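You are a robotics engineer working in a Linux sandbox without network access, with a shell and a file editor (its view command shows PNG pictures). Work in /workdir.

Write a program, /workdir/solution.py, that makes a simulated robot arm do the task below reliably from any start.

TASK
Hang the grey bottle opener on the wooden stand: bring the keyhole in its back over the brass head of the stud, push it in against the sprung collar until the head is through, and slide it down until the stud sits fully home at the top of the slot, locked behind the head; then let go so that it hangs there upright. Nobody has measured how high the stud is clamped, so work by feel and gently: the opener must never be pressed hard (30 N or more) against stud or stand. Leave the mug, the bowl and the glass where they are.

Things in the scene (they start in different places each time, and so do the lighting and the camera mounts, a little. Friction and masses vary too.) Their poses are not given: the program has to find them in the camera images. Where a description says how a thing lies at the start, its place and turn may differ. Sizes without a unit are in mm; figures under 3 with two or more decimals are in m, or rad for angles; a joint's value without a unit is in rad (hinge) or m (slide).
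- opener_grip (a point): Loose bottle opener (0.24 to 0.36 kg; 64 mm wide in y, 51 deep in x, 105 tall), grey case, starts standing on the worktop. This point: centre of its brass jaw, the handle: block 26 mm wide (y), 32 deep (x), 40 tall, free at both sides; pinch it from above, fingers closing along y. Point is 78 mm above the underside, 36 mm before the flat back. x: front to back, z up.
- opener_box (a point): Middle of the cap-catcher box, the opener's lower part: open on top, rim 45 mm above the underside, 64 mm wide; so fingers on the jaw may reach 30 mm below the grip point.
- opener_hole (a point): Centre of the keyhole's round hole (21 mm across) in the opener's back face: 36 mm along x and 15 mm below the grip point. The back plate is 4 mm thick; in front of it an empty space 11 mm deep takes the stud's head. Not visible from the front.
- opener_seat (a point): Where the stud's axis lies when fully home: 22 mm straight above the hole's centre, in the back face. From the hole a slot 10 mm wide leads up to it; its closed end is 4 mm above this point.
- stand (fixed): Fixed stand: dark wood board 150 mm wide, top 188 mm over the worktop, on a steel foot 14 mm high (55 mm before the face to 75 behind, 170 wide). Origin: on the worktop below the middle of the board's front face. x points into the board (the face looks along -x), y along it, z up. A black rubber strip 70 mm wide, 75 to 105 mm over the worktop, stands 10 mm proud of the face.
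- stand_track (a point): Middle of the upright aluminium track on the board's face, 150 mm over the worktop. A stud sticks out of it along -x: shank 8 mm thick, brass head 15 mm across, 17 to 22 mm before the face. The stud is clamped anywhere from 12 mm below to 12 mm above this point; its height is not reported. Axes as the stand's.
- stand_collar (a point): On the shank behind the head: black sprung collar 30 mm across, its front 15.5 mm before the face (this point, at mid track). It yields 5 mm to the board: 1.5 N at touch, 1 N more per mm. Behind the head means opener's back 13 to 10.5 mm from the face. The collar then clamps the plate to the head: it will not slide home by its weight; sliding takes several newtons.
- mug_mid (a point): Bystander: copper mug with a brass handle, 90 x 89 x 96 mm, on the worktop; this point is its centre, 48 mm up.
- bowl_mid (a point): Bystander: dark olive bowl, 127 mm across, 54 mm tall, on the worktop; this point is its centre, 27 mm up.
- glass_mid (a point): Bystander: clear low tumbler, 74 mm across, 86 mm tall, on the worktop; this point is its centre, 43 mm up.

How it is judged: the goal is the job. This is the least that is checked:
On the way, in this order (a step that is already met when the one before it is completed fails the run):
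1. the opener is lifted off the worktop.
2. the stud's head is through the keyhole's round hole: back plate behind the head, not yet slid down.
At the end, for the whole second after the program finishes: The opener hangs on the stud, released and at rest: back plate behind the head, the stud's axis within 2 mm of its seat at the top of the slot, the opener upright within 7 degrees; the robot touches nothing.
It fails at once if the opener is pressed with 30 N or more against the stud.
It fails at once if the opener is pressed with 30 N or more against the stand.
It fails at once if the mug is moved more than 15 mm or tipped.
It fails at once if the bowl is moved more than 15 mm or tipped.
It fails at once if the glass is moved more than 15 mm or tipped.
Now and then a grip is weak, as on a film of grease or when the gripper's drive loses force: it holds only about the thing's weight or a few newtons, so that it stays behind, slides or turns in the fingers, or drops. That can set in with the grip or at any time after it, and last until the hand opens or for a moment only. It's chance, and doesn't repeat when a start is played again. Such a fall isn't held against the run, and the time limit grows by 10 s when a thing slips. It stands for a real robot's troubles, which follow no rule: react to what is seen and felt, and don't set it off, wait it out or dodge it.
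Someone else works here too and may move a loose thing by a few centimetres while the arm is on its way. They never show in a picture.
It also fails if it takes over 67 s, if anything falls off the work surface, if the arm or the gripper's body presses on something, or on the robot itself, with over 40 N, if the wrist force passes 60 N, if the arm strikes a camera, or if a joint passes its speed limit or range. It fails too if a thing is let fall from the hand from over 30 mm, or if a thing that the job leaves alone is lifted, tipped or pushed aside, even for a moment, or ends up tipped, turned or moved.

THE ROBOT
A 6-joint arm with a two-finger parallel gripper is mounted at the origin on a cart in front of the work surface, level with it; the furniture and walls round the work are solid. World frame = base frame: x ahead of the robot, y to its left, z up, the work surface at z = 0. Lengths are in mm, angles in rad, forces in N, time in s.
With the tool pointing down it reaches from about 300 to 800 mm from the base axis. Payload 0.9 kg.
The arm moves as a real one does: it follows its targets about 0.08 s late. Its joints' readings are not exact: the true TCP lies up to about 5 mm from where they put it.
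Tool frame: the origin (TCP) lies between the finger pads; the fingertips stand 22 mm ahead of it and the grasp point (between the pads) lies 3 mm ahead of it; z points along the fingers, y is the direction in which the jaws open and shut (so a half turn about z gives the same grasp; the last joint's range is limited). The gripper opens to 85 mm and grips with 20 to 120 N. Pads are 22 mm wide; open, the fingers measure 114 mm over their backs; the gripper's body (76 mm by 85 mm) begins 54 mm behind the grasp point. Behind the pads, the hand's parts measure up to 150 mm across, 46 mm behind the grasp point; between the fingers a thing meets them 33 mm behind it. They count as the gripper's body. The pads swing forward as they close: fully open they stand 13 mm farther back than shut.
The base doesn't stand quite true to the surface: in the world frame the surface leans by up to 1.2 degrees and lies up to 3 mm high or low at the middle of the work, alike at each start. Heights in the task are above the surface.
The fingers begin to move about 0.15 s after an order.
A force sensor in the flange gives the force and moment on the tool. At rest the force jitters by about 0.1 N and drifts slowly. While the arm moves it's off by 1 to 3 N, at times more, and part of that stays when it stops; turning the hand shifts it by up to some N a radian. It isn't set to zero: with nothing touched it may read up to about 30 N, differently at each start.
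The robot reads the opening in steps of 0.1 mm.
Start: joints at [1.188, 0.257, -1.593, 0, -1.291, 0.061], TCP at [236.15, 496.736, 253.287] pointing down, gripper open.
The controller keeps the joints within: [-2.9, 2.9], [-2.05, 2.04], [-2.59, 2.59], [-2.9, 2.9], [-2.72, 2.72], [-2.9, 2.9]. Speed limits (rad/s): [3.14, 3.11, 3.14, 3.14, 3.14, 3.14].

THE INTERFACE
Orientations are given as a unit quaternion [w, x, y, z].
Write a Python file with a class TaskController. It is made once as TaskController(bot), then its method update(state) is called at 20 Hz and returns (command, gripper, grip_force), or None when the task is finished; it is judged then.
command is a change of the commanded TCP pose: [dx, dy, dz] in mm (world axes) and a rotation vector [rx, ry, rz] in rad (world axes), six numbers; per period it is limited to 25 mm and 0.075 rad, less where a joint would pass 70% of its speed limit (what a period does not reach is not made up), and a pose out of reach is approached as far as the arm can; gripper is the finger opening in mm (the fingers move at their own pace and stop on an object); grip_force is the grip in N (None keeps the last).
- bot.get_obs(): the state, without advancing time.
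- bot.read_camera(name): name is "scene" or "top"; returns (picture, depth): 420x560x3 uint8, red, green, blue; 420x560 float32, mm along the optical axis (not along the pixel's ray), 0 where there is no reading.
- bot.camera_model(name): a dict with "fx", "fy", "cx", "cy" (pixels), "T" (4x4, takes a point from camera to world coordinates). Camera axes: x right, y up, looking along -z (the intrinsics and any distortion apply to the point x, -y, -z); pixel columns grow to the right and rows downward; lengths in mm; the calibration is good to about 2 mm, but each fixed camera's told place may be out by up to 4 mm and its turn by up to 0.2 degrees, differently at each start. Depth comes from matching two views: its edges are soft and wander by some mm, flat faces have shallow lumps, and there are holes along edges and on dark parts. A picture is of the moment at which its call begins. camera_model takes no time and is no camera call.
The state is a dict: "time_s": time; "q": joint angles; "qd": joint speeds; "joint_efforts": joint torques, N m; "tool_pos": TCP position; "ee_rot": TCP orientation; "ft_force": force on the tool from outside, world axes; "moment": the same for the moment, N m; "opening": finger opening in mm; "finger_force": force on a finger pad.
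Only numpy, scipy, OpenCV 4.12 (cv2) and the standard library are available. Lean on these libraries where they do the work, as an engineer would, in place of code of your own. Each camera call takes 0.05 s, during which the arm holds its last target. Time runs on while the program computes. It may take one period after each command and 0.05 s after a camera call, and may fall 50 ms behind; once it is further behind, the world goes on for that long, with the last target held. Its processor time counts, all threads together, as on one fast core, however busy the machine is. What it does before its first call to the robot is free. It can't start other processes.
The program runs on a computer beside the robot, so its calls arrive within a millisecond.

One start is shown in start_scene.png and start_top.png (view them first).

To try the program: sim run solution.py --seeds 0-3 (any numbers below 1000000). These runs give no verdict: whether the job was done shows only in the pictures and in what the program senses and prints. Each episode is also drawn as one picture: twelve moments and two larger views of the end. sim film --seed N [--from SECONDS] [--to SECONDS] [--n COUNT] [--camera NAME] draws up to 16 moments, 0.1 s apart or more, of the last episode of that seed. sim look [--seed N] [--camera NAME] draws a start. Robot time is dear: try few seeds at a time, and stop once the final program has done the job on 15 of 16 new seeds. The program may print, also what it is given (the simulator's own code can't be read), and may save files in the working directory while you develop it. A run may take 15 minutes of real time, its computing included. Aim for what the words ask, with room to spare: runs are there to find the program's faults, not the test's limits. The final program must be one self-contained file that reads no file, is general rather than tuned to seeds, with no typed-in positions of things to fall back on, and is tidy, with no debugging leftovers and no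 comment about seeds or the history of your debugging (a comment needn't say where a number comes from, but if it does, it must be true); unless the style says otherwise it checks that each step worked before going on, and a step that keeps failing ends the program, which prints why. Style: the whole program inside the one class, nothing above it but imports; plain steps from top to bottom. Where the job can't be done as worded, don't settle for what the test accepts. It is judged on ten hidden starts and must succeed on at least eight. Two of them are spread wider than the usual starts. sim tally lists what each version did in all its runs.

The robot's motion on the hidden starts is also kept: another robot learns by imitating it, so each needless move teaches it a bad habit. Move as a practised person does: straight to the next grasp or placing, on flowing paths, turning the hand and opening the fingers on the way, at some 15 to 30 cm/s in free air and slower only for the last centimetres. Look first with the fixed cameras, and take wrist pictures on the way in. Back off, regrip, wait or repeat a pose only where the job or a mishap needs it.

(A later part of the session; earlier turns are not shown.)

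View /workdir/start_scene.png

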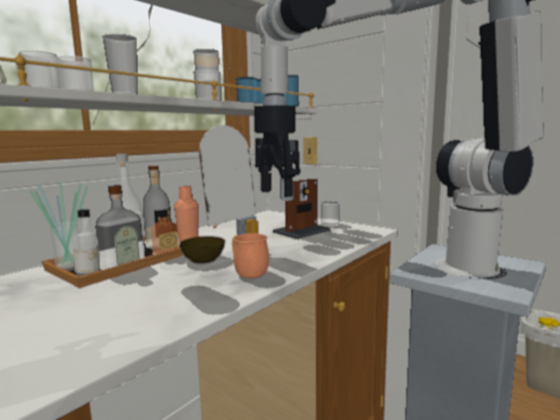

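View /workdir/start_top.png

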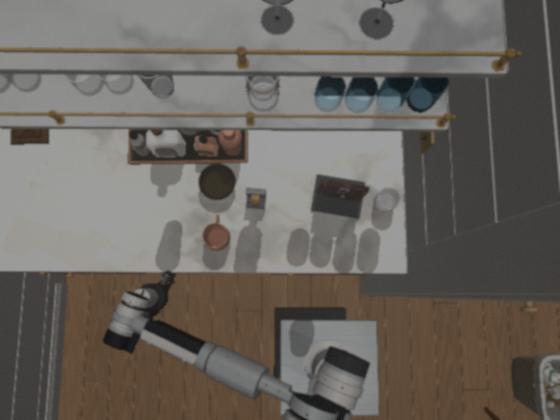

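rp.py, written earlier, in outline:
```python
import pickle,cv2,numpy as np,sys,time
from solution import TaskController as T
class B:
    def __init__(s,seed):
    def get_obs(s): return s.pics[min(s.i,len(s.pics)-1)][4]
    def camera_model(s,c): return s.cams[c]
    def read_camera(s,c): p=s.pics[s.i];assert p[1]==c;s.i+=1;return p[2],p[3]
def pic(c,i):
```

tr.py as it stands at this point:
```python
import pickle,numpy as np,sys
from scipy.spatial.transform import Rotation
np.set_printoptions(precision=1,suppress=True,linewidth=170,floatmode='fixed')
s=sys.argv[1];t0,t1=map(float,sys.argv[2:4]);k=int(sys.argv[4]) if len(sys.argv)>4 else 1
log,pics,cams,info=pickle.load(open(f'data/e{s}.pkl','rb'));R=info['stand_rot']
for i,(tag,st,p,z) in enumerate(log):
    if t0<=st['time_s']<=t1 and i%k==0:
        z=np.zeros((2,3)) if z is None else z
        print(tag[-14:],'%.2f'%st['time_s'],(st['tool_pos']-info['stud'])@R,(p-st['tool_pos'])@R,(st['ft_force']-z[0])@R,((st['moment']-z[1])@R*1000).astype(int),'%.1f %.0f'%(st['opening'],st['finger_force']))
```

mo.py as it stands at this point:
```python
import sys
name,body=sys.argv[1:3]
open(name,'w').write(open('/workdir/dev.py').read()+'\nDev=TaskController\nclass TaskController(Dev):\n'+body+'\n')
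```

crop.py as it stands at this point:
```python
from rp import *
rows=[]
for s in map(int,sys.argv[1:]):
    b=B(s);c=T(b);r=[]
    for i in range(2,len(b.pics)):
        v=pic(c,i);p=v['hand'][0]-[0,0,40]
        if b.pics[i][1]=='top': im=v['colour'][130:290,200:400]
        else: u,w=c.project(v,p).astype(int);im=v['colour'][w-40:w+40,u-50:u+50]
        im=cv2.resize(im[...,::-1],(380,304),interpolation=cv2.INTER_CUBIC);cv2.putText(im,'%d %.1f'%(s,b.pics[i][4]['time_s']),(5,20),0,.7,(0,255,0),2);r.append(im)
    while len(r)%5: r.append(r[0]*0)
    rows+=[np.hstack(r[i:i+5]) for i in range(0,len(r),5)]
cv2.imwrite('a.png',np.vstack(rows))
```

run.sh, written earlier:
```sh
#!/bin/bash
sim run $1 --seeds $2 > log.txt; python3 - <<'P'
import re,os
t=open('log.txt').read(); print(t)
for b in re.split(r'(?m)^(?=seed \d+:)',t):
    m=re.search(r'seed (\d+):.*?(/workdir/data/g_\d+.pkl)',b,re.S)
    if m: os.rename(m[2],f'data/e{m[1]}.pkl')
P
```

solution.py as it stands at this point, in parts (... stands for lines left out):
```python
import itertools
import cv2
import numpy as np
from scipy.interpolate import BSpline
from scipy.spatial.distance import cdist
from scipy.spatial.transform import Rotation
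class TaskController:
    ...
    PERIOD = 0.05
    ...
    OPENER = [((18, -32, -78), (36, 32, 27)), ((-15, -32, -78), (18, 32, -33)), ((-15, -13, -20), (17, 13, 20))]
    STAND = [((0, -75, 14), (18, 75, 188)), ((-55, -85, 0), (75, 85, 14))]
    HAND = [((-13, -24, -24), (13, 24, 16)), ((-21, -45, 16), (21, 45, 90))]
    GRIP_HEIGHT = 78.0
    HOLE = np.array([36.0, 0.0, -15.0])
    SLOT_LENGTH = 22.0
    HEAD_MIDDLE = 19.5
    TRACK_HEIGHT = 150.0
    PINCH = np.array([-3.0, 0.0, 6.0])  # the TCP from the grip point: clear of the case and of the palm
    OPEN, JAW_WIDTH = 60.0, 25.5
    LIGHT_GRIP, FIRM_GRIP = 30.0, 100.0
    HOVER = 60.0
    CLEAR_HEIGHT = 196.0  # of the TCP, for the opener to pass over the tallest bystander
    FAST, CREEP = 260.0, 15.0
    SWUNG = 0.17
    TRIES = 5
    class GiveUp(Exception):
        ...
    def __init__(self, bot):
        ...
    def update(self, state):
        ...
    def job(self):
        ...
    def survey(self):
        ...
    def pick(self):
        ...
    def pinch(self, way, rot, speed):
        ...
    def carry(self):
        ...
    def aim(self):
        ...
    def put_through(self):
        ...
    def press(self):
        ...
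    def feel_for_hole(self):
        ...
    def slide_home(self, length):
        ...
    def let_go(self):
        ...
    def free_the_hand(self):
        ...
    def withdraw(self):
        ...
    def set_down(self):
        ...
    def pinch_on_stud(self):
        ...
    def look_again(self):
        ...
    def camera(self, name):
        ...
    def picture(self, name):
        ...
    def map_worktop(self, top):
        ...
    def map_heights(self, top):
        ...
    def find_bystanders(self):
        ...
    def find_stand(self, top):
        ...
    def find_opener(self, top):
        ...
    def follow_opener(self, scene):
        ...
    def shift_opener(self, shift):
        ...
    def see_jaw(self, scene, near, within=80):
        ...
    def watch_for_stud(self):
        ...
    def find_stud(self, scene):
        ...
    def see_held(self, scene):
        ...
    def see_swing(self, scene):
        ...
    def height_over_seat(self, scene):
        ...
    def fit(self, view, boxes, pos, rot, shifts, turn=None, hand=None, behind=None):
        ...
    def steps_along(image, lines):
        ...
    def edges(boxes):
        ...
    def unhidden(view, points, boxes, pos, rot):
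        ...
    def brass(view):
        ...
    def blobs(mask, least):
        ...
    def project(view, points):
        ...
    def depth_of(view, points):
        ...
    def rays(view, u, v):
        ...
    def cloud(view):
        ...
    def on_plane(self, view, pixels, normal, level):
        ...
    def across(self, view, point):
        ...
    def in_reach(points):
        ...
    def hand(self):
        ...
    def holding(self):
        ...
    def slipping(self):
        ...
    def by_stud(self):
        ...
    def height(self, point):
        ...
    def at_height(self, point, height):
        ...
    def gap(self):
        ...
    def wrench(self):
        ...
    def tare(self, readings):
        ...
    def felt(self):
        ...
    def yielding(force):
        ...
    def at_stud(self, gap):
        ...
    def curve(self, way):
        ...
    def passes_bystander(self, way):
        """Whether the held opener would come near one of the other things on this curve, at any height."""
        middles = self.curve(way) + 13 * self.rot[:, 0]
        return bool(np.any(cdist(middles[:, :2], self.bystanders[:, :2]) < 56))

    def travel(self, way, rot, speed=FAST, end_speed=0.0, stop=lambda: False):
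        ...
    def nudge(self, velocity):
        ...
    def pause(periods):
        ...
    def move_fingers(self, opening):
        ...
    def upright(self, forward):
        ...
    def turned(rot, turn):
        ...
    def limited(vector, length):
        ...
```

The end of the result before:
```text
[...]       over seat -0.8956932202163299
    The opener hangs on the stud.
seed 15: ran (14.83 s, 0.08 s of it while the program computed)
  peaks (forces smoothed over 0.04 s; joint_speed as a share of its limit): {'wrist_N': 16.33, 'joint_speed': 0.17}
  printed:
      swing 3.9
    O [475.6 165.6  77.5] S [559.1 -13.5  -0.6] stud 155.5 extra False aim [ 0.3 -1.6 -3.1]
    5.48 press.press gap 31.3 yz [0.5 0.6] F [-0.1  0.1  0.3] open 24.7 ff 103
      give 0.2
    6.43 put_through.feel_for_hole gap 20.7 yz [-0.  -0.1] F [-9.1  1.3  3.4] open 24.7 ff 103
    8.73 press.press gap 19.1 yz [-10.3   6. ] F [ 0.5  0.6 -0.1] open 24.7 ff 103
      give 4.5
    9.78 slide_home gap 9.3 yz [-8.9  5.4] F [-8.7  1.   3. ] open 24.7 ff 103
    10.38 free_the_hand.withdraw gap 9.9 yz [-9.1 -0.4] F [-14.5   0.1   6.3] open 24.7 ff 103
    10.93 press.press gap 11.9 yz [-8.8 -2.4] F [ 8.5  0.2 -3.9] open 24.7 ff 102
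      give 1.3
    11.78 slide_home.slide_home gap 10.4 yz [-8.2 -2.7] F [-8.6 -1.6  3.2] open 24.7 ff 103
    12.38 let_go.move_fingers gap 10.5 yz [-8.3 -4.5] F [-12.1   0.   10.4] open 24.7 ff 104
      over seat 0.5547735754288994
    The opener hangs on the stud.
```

```bash
cd /workdir; python3 - <<'E'
from rp import *
r=[]
for s in(10,15):
    c=T(B(s));c.survey();v=pic(c,3);p=c.see_held(v);hp,hr=v['hand'];hp=hp+c.scene_offset;print(p)
    r.append(tile(c,v,hp+hr@p,hr,(hp,hr),26,size=480))
    v=pic(c,len(c.bot.pics)-1);r.append(tile(c,v,c.stud_seen-c.stand_rot@(c.HOLE+(-6.5,0,22)),c.stand_rot,size=480))
cv2.imwrite('a.png',np.hstack(r))
c=T(B(10));c.survey();b=c.bystanders;print(b[np.linalg.norm((b-c.opener_pos)[:,:2],axis=1)<100]-c.opener_pos)
E
python3 tr.py 15 2.6 9 2; python3 tr.py 10 8.4 9.4 1
```

View /workdir/a.png

```text
[ 4.5  3.7 -8.1]
[ 2.1 -0.9 -9.1]
[[ 53.8  26.7 -41.2]]
pinch.travel 2.63 [-99.7 157.7 -47.0] [ -0.4   0.4 -13.6] [-0.2 -0.1  1.0] [ 10  -7 -13] 60.0 0
pinch.travel 2.73 [-99.7 157.7 -57.9] [ -0.4   0.4 -10.4] [-0.2  0.4  1.7] [ 25 -22  -5] 60.0 0
pinch.travel 2.83 [-100.0  157.6  -66.8] [-0.0  0.4 -4.6] [0.0 0.1 0.3] [ 34   0 -20] 60.0 0
h.move_fingers 2.93 [-100.2  157.8  -71.1] [ 0.2  0.2 -0.4] [-0.2 -0.1  0.5] [-3  8 -8] 60.0 0
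h.move_fingers 3.03 [-100.1  158.1  -71.5] [ 0.1 -0.0 -0.0] [-0.2 -0.3  1.2] [ 21 -13 -19] 60.0 0
h.move_fingers 3.13 [-100.2  158.1  -71.5] [ 0.1 -0.1 -0.0] [ 0.0 -0.2  1.1] [  9   5 -31] 54.2 0
h.move_fingers 3.23 [-100.2  158.2  -71.5] [ 0.1 -0.1 -0.0] [-0.1 -0.2  2.8] [-418 -216  -56] 39.3 2
h.move_fingers 3.33 [-100.0  158.3  -71.4] [-0.0 -0.3 -0.2] [1.3 1.4 5.3] [  93 -232  -35] 26.4 31
carry.travel 3.43 [-100.0  158.4  -71.4] [-0.0 -0.3  1.9] [-0.3 -0.1  9.9] [-54 -29 -23] 26.4 31
carry.travel 3.53 [-100.2  158.5  -71.3] [ 0.1 -0.5  9.0] [-0.2  1.1 -2.9] [164  62  10] 24.8 103
carry.travel 3.63 [-102.4  156.9  -67.9] [ 2.4  0.5 20.3] [-0.8  0.1 -4.3] [-32  66   4] 24.8 102
carry.travel 3.73 [-103.3  156.3  -54.9] [ 3.4 -1.0 28.9] [-1.0  0.7 -3.1] [-27  42  -4] 25.1 81
carry.travel 3.83 [-103.0  156.3  -33.9] [ 3.5 -6.3 32.3] [-0.7  0.3 -4.4] [ 39  36 -27] 25.1 76
carry.travel 3.93 [-102.5  152.9   -9.3] [  3.6 -11.8  26.3] [-0.2 -0.3 -1.8] [ 59  49 -24] 24.7 102
carry.travel 4.03 [-101.3  145.4   11.8] [  3.3 -17.0  15.4] [-0.1  1.1 -0.9] [ 47   8 -17] 24.7 103
carry.travel 4.13 [-99.5 134.0  25.3] [  2.6 -22.0   3.9] [-1.3 -0.9 -1.9] [ -6  94 -29] 24.7 103
carry.travel 4.23 [-95.9 118.9  30.9] [  0.5 -30.0  -2.4] [ 0.1  1.3 -2.2] [ 58 -36 -42] 24.7 103
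carry.travel 4.33 [-95.6  96.6  29.8] [  1.5 -33.6  -3.0] [ 1.1  0.0 -2.4] [ 42  16 -58] 24.7 103
carry.travel 4.43 [-94.8  70.4  28.1] [  1.8 -31.4  -3.9] [ 0.4 -1.8 -1.6] [-38 -14 -83] 24.7 103
carry.travel 4.53 [-93.4  45.3  25.9] [  2.9 -25.7  -4.2] [ 0.3 -1.6 -3.2] [-85  -2 -76] 24.7 103
carry.travel 4.63 [-91.5  24.4  23.5] [  7.2 -18.5  -3.6] [ 0.3 -1.4 -2.7] [-104   53  -93] 24.7 103
carry.travel 4.73 [-87.0   8.9  22.5] [11.6 -8.5 -3.2] [ 0.8 -1.4 -2.8] [-139   35  -82] 24.7 103
carry.travel 4.83 [-79.4   0.9  21.1] [ 7.9 -0.9 -1.9] [ 0.4 -2.0 -2.9] [-143  -12 -107] 24.7 103
aim.travel 4.98 [-71.7   0.2  19.4] [7.6 0.8 1.8] [-1.3 -1.5 -3.3] [-61  67 -85] 24.7 103
aim.travel 5.08 [-65.7   1.8  21.5] [ 8.9 -0.3  0.7] [-0.4 -1.6 -1.6] [   2   31 -101] 24.7 103
aim.travel 5.18 [-57.7   2.9  23.1] [ 4.0 -1.3 -0.8] [ 1.0 -1.1 -2.6] [ -22  -40 -104] 24.7 103
put_through 5.28 [-53.7   2.6  22.5] [ 1.4 -1.0 -0.2] [ 0.4 -1.1 -2.6] [-25 -74 -87] 24.7 103
put_through 5.38 [-52.6   2.2  22.4] [ 1.8 -0.6 -0.1] [-0.2 -1.6 -2.5] [ -26   -7 -109] 24.7 103
press.press 5.48 [-51.1   2.1  22.8] [ 1.8 -0.5 -0.6] [-0.1  0.1  0.3] [ 9 -5 -2] 24.7 103
press.press 5.58 [-49.5   2.1  23.0] [ 1.7 -0.5 -0.7] [-0.4  0.5 -0.1] [ -5 -20  44] 24.7 103
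press.press 5.68 [-48.0   2.0  22.9] [ 1.7 -0.4 -0.6] [ 0.3 -0.0 -0.2] [-17  -8   5] 24.7 103
press.press 5.78 [-46.6   2.0  22.8] [ 1.7 -0.4 -0.6] [-0.3  0.1 -0.0] [ -4 -15   5] 24.7 103
press.press 5.88 [-45.1   2.0  22.8] [ 1.7 -0.4 -0.5] [-0.1 -0.2 -0.3] [-2  5 -3] 24.7 103
press.press 5.98 [-43.6   1.9  22.8] [ 1.8 -0.4 -0.5] [ 0.0  0.2 -0.3] [-1 -2 -4] 24.7 103
press.press 6.08 [-42.1   1.9  22.8] [ 1.7 -0.3 -0.5] [-0.2  0.3  0.2] [ -7 -19  11] 24.7 103
press.press 6.18 [-40.7   1.9  22.8] [ 1.7 -0.3 -0.5] [-1.6  0.7  0.9] [ 24 308  11] 24.7 103
press.press 6.28 [-40.6   1.7  22.5] [ 2.4 -0.1 -0.1] [-5.9  1.0  2.6] [  66 1046  -27] 24.7 103
press.press 6.38 [-40.5   1.6  22.2] [2.7 0.1 0.4] [-8.5  0.8  3.0] [  82 1484  -48] 24.7 103
.feel_for_hole 6.48 [-40.5   1.5  22.2] [2.3 0.1 0.4] [-9.3  0.9  3.0] [ 112 1610  -54] 24.7 103
.feel_for_hole 6.58 [-40.5   1.6  22.2] [1.9 0.1 0.4] [-9.0  1.0  2.8] [ 120 1618  -40] 24.7 103
.feel_for_hole 6.68 [-40.5   1.6  22.2] [ 1.2 -0.7  0.4] [-8.9  1.3  3.0] [ 127 1603  -44] 24.7 103
.feel_for_hole 6.78 [-40.5   1.5  22.2] [ 0.4 -1.5  0.4] [-8.9  2.2  2.7] [ 224 1601  -20] 24.7 103
.feel_for_hole 6.88 [-40.5   1.1  22.1] [-0.1 -1.9  0.5] [-6.3  1.7  1.8] [ 214 1101    2] 24.7 103
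.feel_for_hole 6.98 [-40.6   0.3  21.9] [ 0.1 -1.8  0.7] [-3.6  1.3  0.8] [167 723 -10] 24.7 103
.feel_for_hole 7.08 [-40.6  -0.7  22.0] [ 0.2 -1.7  0.6] [-3.2  1.1  0.5] [115 704   3] 24.7 103
.feel_for_hole 7.18 [-40.6  -1.6  22.4] [ 0.2 -1.6  0.2] [-3.0  0.8  0.2] [104 673 -15] 24.7 103
.feel_for_hole 7.28 [-40.5  -2.5  22.8] [ 0.2 -1.5 -0.2] [-3.5  0.7  0.0] [112 719 -10] 24.7 103
.feel_for_hole 7.38 [-40.4  -3.3  23.0] [ 0.1 -1.5 -0.4] [-3.7  0.7  0.4] [111 705 -12] 24.7 103
.feel_for_hole 7.48 [-40.3  -4.1  23.1] [ 0.1 -1.5 -0.5] [-3.6  1.0  0.8] [104 697   0] 24.7 103
.feel_for_hole 7.58 [-40.2  -4.9  23.1] [ 0.1 -1.5 -0.5] [-3.7  0.9  0.4] [ 82 694   9] 24.7 103
.feel_for_hole 7.68 [-40.1  -5.7  23.1] [ 0.0 -1.5 -0.5] [-3.6  1.1  0.5] [109 670  18] 24.7 103
.feel_for_hole 7.78 [-40.1  -6.6  23.1] [ 0.0 -1.4 -0.6] [-3.6  1.1  0.4] [173 697  55] 24.7 103
.feel_for_hole 7.88 [-40.1  -7.3  23.1] [ 0.1 -1.4 -0.5] [-3.4  1.7  0.6] [233 741  86] 24.7 103
.feel_for_hole 7.98 [-40.1  -8.1  23.1] [ 0.0 -0.8 -0.1] [-4.9  1.9  0.5] [247 884  89] 24.7 103
.feel_for_hole 8.08 [-40.2  -8.5  23.1] [-0.0 -0.4  0.6] [-4.8  1.2 -0.5] [126 940  64] 24.7 103
.feel_for_hole 8.18 [-40.1  -8.6  23.6] [-0.3 -0.3  1.0] [-5.7  0.5 -0.3] [  35 1159   20] 24.7 103
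.feel_for_hole 8.28 [-40.0  -8.6  24.3] [-0.6 -0.3  1.1] [-4.9  0.6 -0.2] [ 39 983  43] 24.7 103
.feel_for_hole 8.38 [-40.0  -8.7  25.1] [-0.5 -0.2  1.1] [-2.7  0.5 -0.5] [ 67 578  30] 24.7 103
.feel_for_hole 8.48 [-40.2  -8.9  25.7] [0.2 0.1 1.3] [0.4 0.0 0.1] [ -5  61 -15] 24.7 103
.feel_for_hole 8.58 [-40.5  -9.0  26.3] [1.2 0.6 0.8] [-0.1  0.3 -0.1] [-31  40   0] 24.7 103
.feel_for_hole 8.68 [-39.5  -8.9  27.6] [ 0.7  1.2 -0.6] [-0.0 -0.1 -0.2] [-17  10   6] 24.7 103
press.press 8.78 [-38.4  -8.6  28.9] [ 1.1  0.9 -1.8] [ 0.2 -0.2 -0.1] [ 1 32  2] 24.7 103
press.press 8.88 [-36.9  -8.2  29.7] [ 1.1  0.5 -2.7] [0.2 0.4 0.6] [-3  3 23] 24.7 103
press.press 8.98 [-35.5  -7.9  29.2] [ 1.3  0.2 -2.1] [ 0.2  0.0 -0.0] [-23   8  14] 24.7 103
slide_home 8.43 [-28.7  -4.1  15.6] [ 1.4 -0.6 -3.8] [-12.1   0.4   2.6] [ 118 2040  150] 25.0 97
slide_home 8.47 [-28.7  -4.1  14.9] [ 1.4 -0.5 -3.8] [-12.0   0.7   2.4] [ 120 2005  135] 25.0 97
slide_home 8.53 [-28.7  -4.1  14.1] [ 1.3 -0.5 -3.8] [-11.8   0.1   2.1] [ 104 1996  143] 25.0 97
slide_home 8.57 [-28.7  -4.2  13.4] [ 1.3 -0.5 -3.8] [-11.8   0.4   2.3] [ 116 1986  140] 25.0 97
o.move_fingers 8.62 [-28.7  -4.2  12.6] [ 1.3 -0.5 -3.0] [-11.7   0.1   2.7] [ 132 1953  152] 25.0 97
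o.move_fingers 8.68 [-28.8  -4.2  11.9] [ 1.3 -0.5 -2.3] [-11.4   0.4   2.2] [ 114 1923  140] 25.0 97
o.move_fingers 8.72 [-28.8  -4.2  11.5] [ 1.3 -0.5 -1.9] [-11.3   0.2   2.1] [ 109 1866  135] 25.0 97
o.move_fingers 8.78 [-28.8  -4.2  11.4] [ 1.3 -0.5 -1.8] [-11.4   0.3   2.2] [ 108 1897  135] 25.0 97
o.move_fingers 8.82 [-27.2  -3.6  11.6] [-0.2 -1.1 -2.0] [-0.4  0.1  3.9] [ 22 -68  32] 31.0 0
o.move_fingers 8.88 [-26.3  -3.3  11.6] [-1.1 -1.4 -2.0] [-0.0 -0.3  4.4] [  23 -113   -6] 38.3 0
o.move_fingers 8.93 [-26.3  -3.3  11.6] [-1.2 -1.4 -2.0] [-0.2 -0.1  4.0] [ 17 -87  12] 45.7 0
let_go.travel 8.97 [-26.2  -3.4  11.6] [-1.8 -1.2 -0.8] [-0.1 -0.4  4.1] [ -2 -78  10] 53.1 0
let_go.travel 9.03 [-26.2  -3.5  11.6] [-3.2 -1.1  1.8] [ 0.3 -0.2  4.2] [ -2 -82  -7] 59.4 0
let_go.travel 9.07 [-26.2  -3.6  11.6] [-5.2 -1.0  6.2] [ 0.5 -0.1  4.0] [ 33 -79  14] 60.0 0
let_go.travel 9.12 [-26.8  -4.0  11.8] [-7.6 -0.7 11.8] [ 0.7 -0.1  2.8] [  76 -129    9] 60.0 0
let_go.travel 9.18 [-28.9  -5.0  14.1] [-9.2  0.4 16.9] [ 0.2 -0.2  2.3] [  -1 -105    8] 60.0 0
let_go.travel 9.22 [-31.9  -5.9  18.9] [-10.9   1.3  20.9] [ 0.5 -0.7  2.0] [   1 -124   17] 60.0 0
let_go.travel 9.28 [-35.4  -6.2  26.0] [-11.8   1.5  22.2] [ 0.4 -0.8  2.0] [  28 -125   27] 60.0 0
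let_go.travel 9.32 [-39.6  -6.0  34.8] [-11.7   1.4  20.8] [ 0.5 -0.9  2.1] [  27 -105    1] 60.0 0
let_go.travel 9.38 [-43.8  -5.7  44.1] [-10.9   1.0  17.9] [-0.3 -0.5  3.4] [ 32 -89 -21] 60.0 0
```

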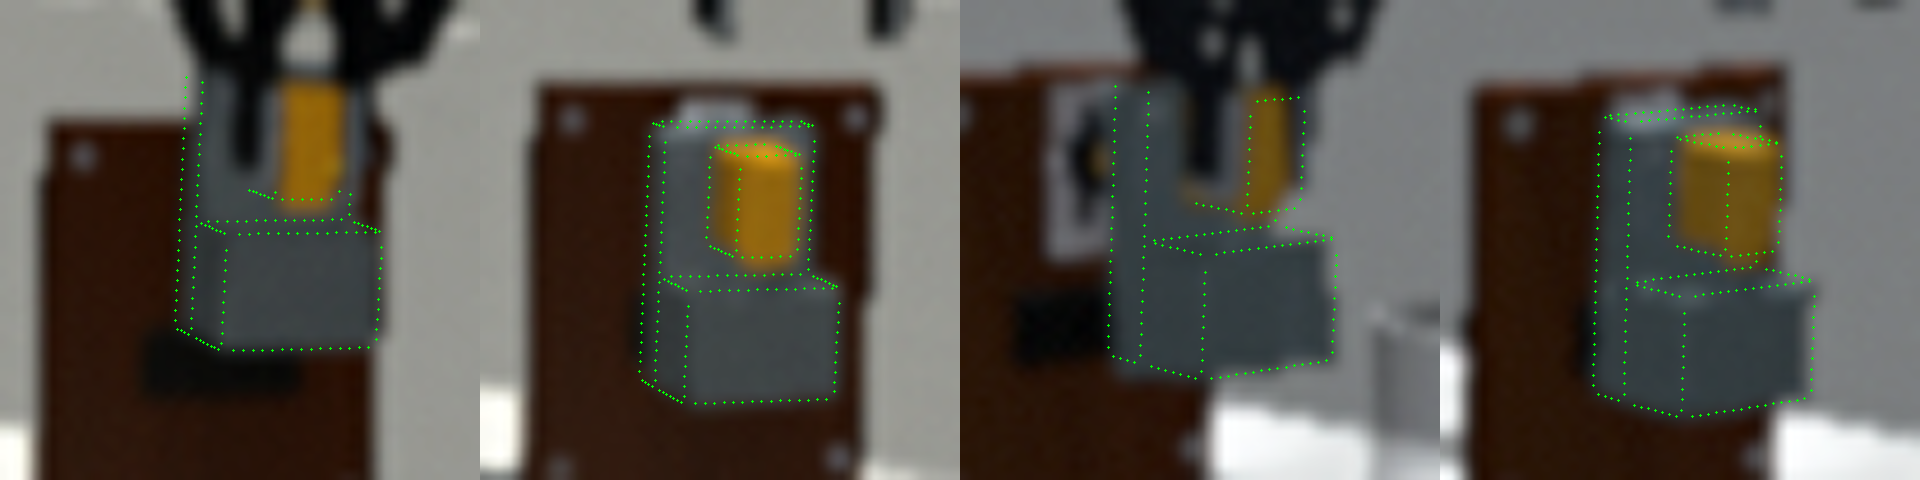

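```bash
cd /workdir; python3 - <<'E'
exec(open('ed.py').read())
R("return bool(np.any(cdist(middles[:, :2], self.bystanders[:, :2]) < 56))","return np.count_nonzero(cdist(middles[:, :2], self.bystanders[:, :2]).min(0) < 56) > 2")
W()
E
python3 mo.py m1.py "    first=True
    def height_over_seat(s,sc):
        r=Dev.height_over_seat(s,sc)
        if s.first: s.first=False;s.slid_cleanly=False;return 2.0
        return r"
python3 mo.py m2.py "    first=True
    def pinch(s,way,rot,v):
        if s.first: s.first=False;rot=s.turned(rot,-.4*rot[:,1])
        return (yield from Dev.pinch(s,way,rot,v))"
for p in "1 16" "2 12,44"; do set -- $p; ./run.sh m$1.py $2 | grep -v -e drawn -e pkl -e '^$' -e '1 run'; done; python3 crop.py 16 12 44
```

View /workdir/a.png

```text
seed 16: ran (19.74 s, 0.09 s of it while the program computed)
  peaks (forces smoothed over 0.04 s; joint_speed as a share of its limit): {'wrist_N': 18.06, 'joint_speed': 0.35}; upsets: ['opener was moved 20 mm at 1.5 s']
  printed:
    The opener has been moved by 19 mm.
      swing 1.9
    O [488.6 237.8  77.7] S [460.3  30.   -1.1] stud 162.3 extra False aim [-1.4 -2.  -0. ]
    6.19 press.press gap 31.4 yz [0.1 0.8] F [-0.3 -0.   0. ] open 26.3 ff 94
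      give 0.5
    6.69 put_through.feel_for_hole gap 26.9 yz [ 0.2 -0.6] F [-9.  -1.5  1.5] open 26.3 ff 94
    8.04 press.press gap 25.8 yz [-8.4  1.2] F [ 0.7 -0.   0.3] open 26.3 ff 96
      give 4.1
    9.14 slide_home gap 16.4 yz [-9.4  0.3] F [-8.9  0.1  2.5] open 26.3 ff 95
    The opener did not slide home.
    12.89 free_the_hand.withdraw gap 17.2 yz [-6.3 -8.9] F [-4.1  4.  13.6] open 26.3 ff 96
    13.04 press.press gap 17.3 yz [-6.2 -8.4] F [ 7.2 -0.8 -3.9] open 26.3 ff 94
      give 0.6
    13.84 free_the_hand.slide_home gap 16.7 yz [-5.9 -7.6] F [-8.6 -4.2  2.7] open 26.3 ff 94
    14.29 let_go.move_fingers gap 16.6 yz [-6.  -8.1] F [-12.5  -2.7  10.3] open 26.3 ff 94
      over seat -0.5039962278333712
    17.14 slide_home gap 16.0 yz [ -6.4 -17.9] F [-5.6  7.1  9.4] open 26.4 ff 28
    17.29 let_go.move_fingers gap 16.1 yz [ -6.2 -18. ] F [-4.3  3.7 10.1] open 26.3 ff 28
      over seat -0.6400710873432153
    The opener hangs on the stud.
seed 12: ran (21.43 s, 0.08 s of it while the program computed)
  peaks (forces smoothed over 0.04 s; joint_speed as a share of its limit): {'wrist_N': 17.85, 'joint_speed': 0.45}
  printed:
      swing 18.9
    The opener has moved in the hand.
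    O [375.7 357.9  76.9] S [457.4  80.1  -1.4] stud 155.8 extra False aim [0. 0. 0.]
    5.38 set_down.travel gap 53.5 yz [-0.7  0. ] F [-0.6 -0.2 -1.9] open 24.8 ff 98
    6.98 set_down.pause gap 55.9 yz [161.  -47.1] F [-0.3  0.5 -2.2] open 24.8 ff 98
      swing 19.8
    7.13 set_down.travel gap 55.6 yz [160.9 -48.3] F [-0.9 -0.1 -1.7] open 24.8 ff 98
    7.68 set_down.pause gap 55.5 yz [158.3 -45.9] F [-0.7 -0.5 -2.9] open 24.8 ff 98
    7.88 free_the_hand.set_down gap 55.7 yz [159.1 -45. ] F [0. 0. 0.] open 24.8 ff 98
    10.43 let_go.move_fingers gap 55.7 yz [160.5 -87.9] F [-2.3 -0.4 10.1] open 24.8 ff 99
    The opener has been moved by 6 mm.
      swing -1.1
    O [391.1 259.   76.6] S [457.4  80.1  -1.4] stud 155.8 extra False aim [ 1.4  5.3 -0.7]
    15.33 press.press gap 31.5 yz [0.3 0.6] F [ 0.3 -0.   0. ] open 25.0 ff 98
      give 4.7
    17.03 slide_home gap 11.1 yz [ 0.3 -0.1] F [-8.9 -0.   1.4] open 25.0 ff 98
    18.98 let_go.move_fingers gap 11.2 yz [  0.3 -21.7] F [-10.    0.1  12.2] open 25.0 ff 99
      over seat 0.7159537822028771
    The opener hangs on the stud.
seed 44: ran (23.29 s, 0.09 s of it while the program computed)
  peaks (forces smoothed over 0.04 s; joint_speed as a share of its limit): {'wrist_N': 18.95, 'joint_speed': 0.44}
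  printed:
      swing 19.1
    The opener has moved in the hand.
    O [408.  281.7  76.8] S [ 490.6 -126.2   -2.2] stud 143.4 extra True aim [0. 0. 0.]
    5.64 set_down.travel gap 44.3 yz [ 1.9 33.4] F [ 0.8 -0.8 -2.6] open 25.0 ff 98
    8.04 set_down.pause gap 18.2 yz [161.1 -33.6] F [ 0.3  0.2 -2.2] open 25.0 ff 98
      swing 19.8
    8.19 set_down.travel gap 18.3 yz [161.2 -35.7] F [ 0.5 -0.3 -1.8] open 25.0 ff 98
    8.74 set_down.pause gap 19.6 yz [163. -33.] F [-1.  -0.1 -2. ] open 25.0 ff 98
    8.94 free_the_hand.set_down gap 19.1 yz [162.4 -31.6] F [0. 0. 0.] open 25.0 ff 98
    11.49 let_go.move_fingers gap 18.1 yz [161.3 -75.3] F [-3.   0.6 15.8] open 25.0 ff 100
      swing -4.0
    O [392.7  13.6  75.1] S [ 490.6 -126.2   -2.2] stud 143.4 extra True aim [ 2.5  5.1 -0.7]
    17.19 press.press gap 28.5 yz [0.1 0.5] F [0.2 0.1 0. ] open 25.0 ff 98
      give 4.5
    18.79 slide_home gap 11.8 yz [ 0.9 -0.1] F [-8.7 -0.5  1.2] open 25.0 ff 98
    20.84 let_go.move_fingers gap 11.9 yz [  0.7 -22.3] F [-9.4  1.3 13.2] open 25.0 ff 99
      over seat 0.6537669369252501
    The opener hangs on the stud.
2 run
```

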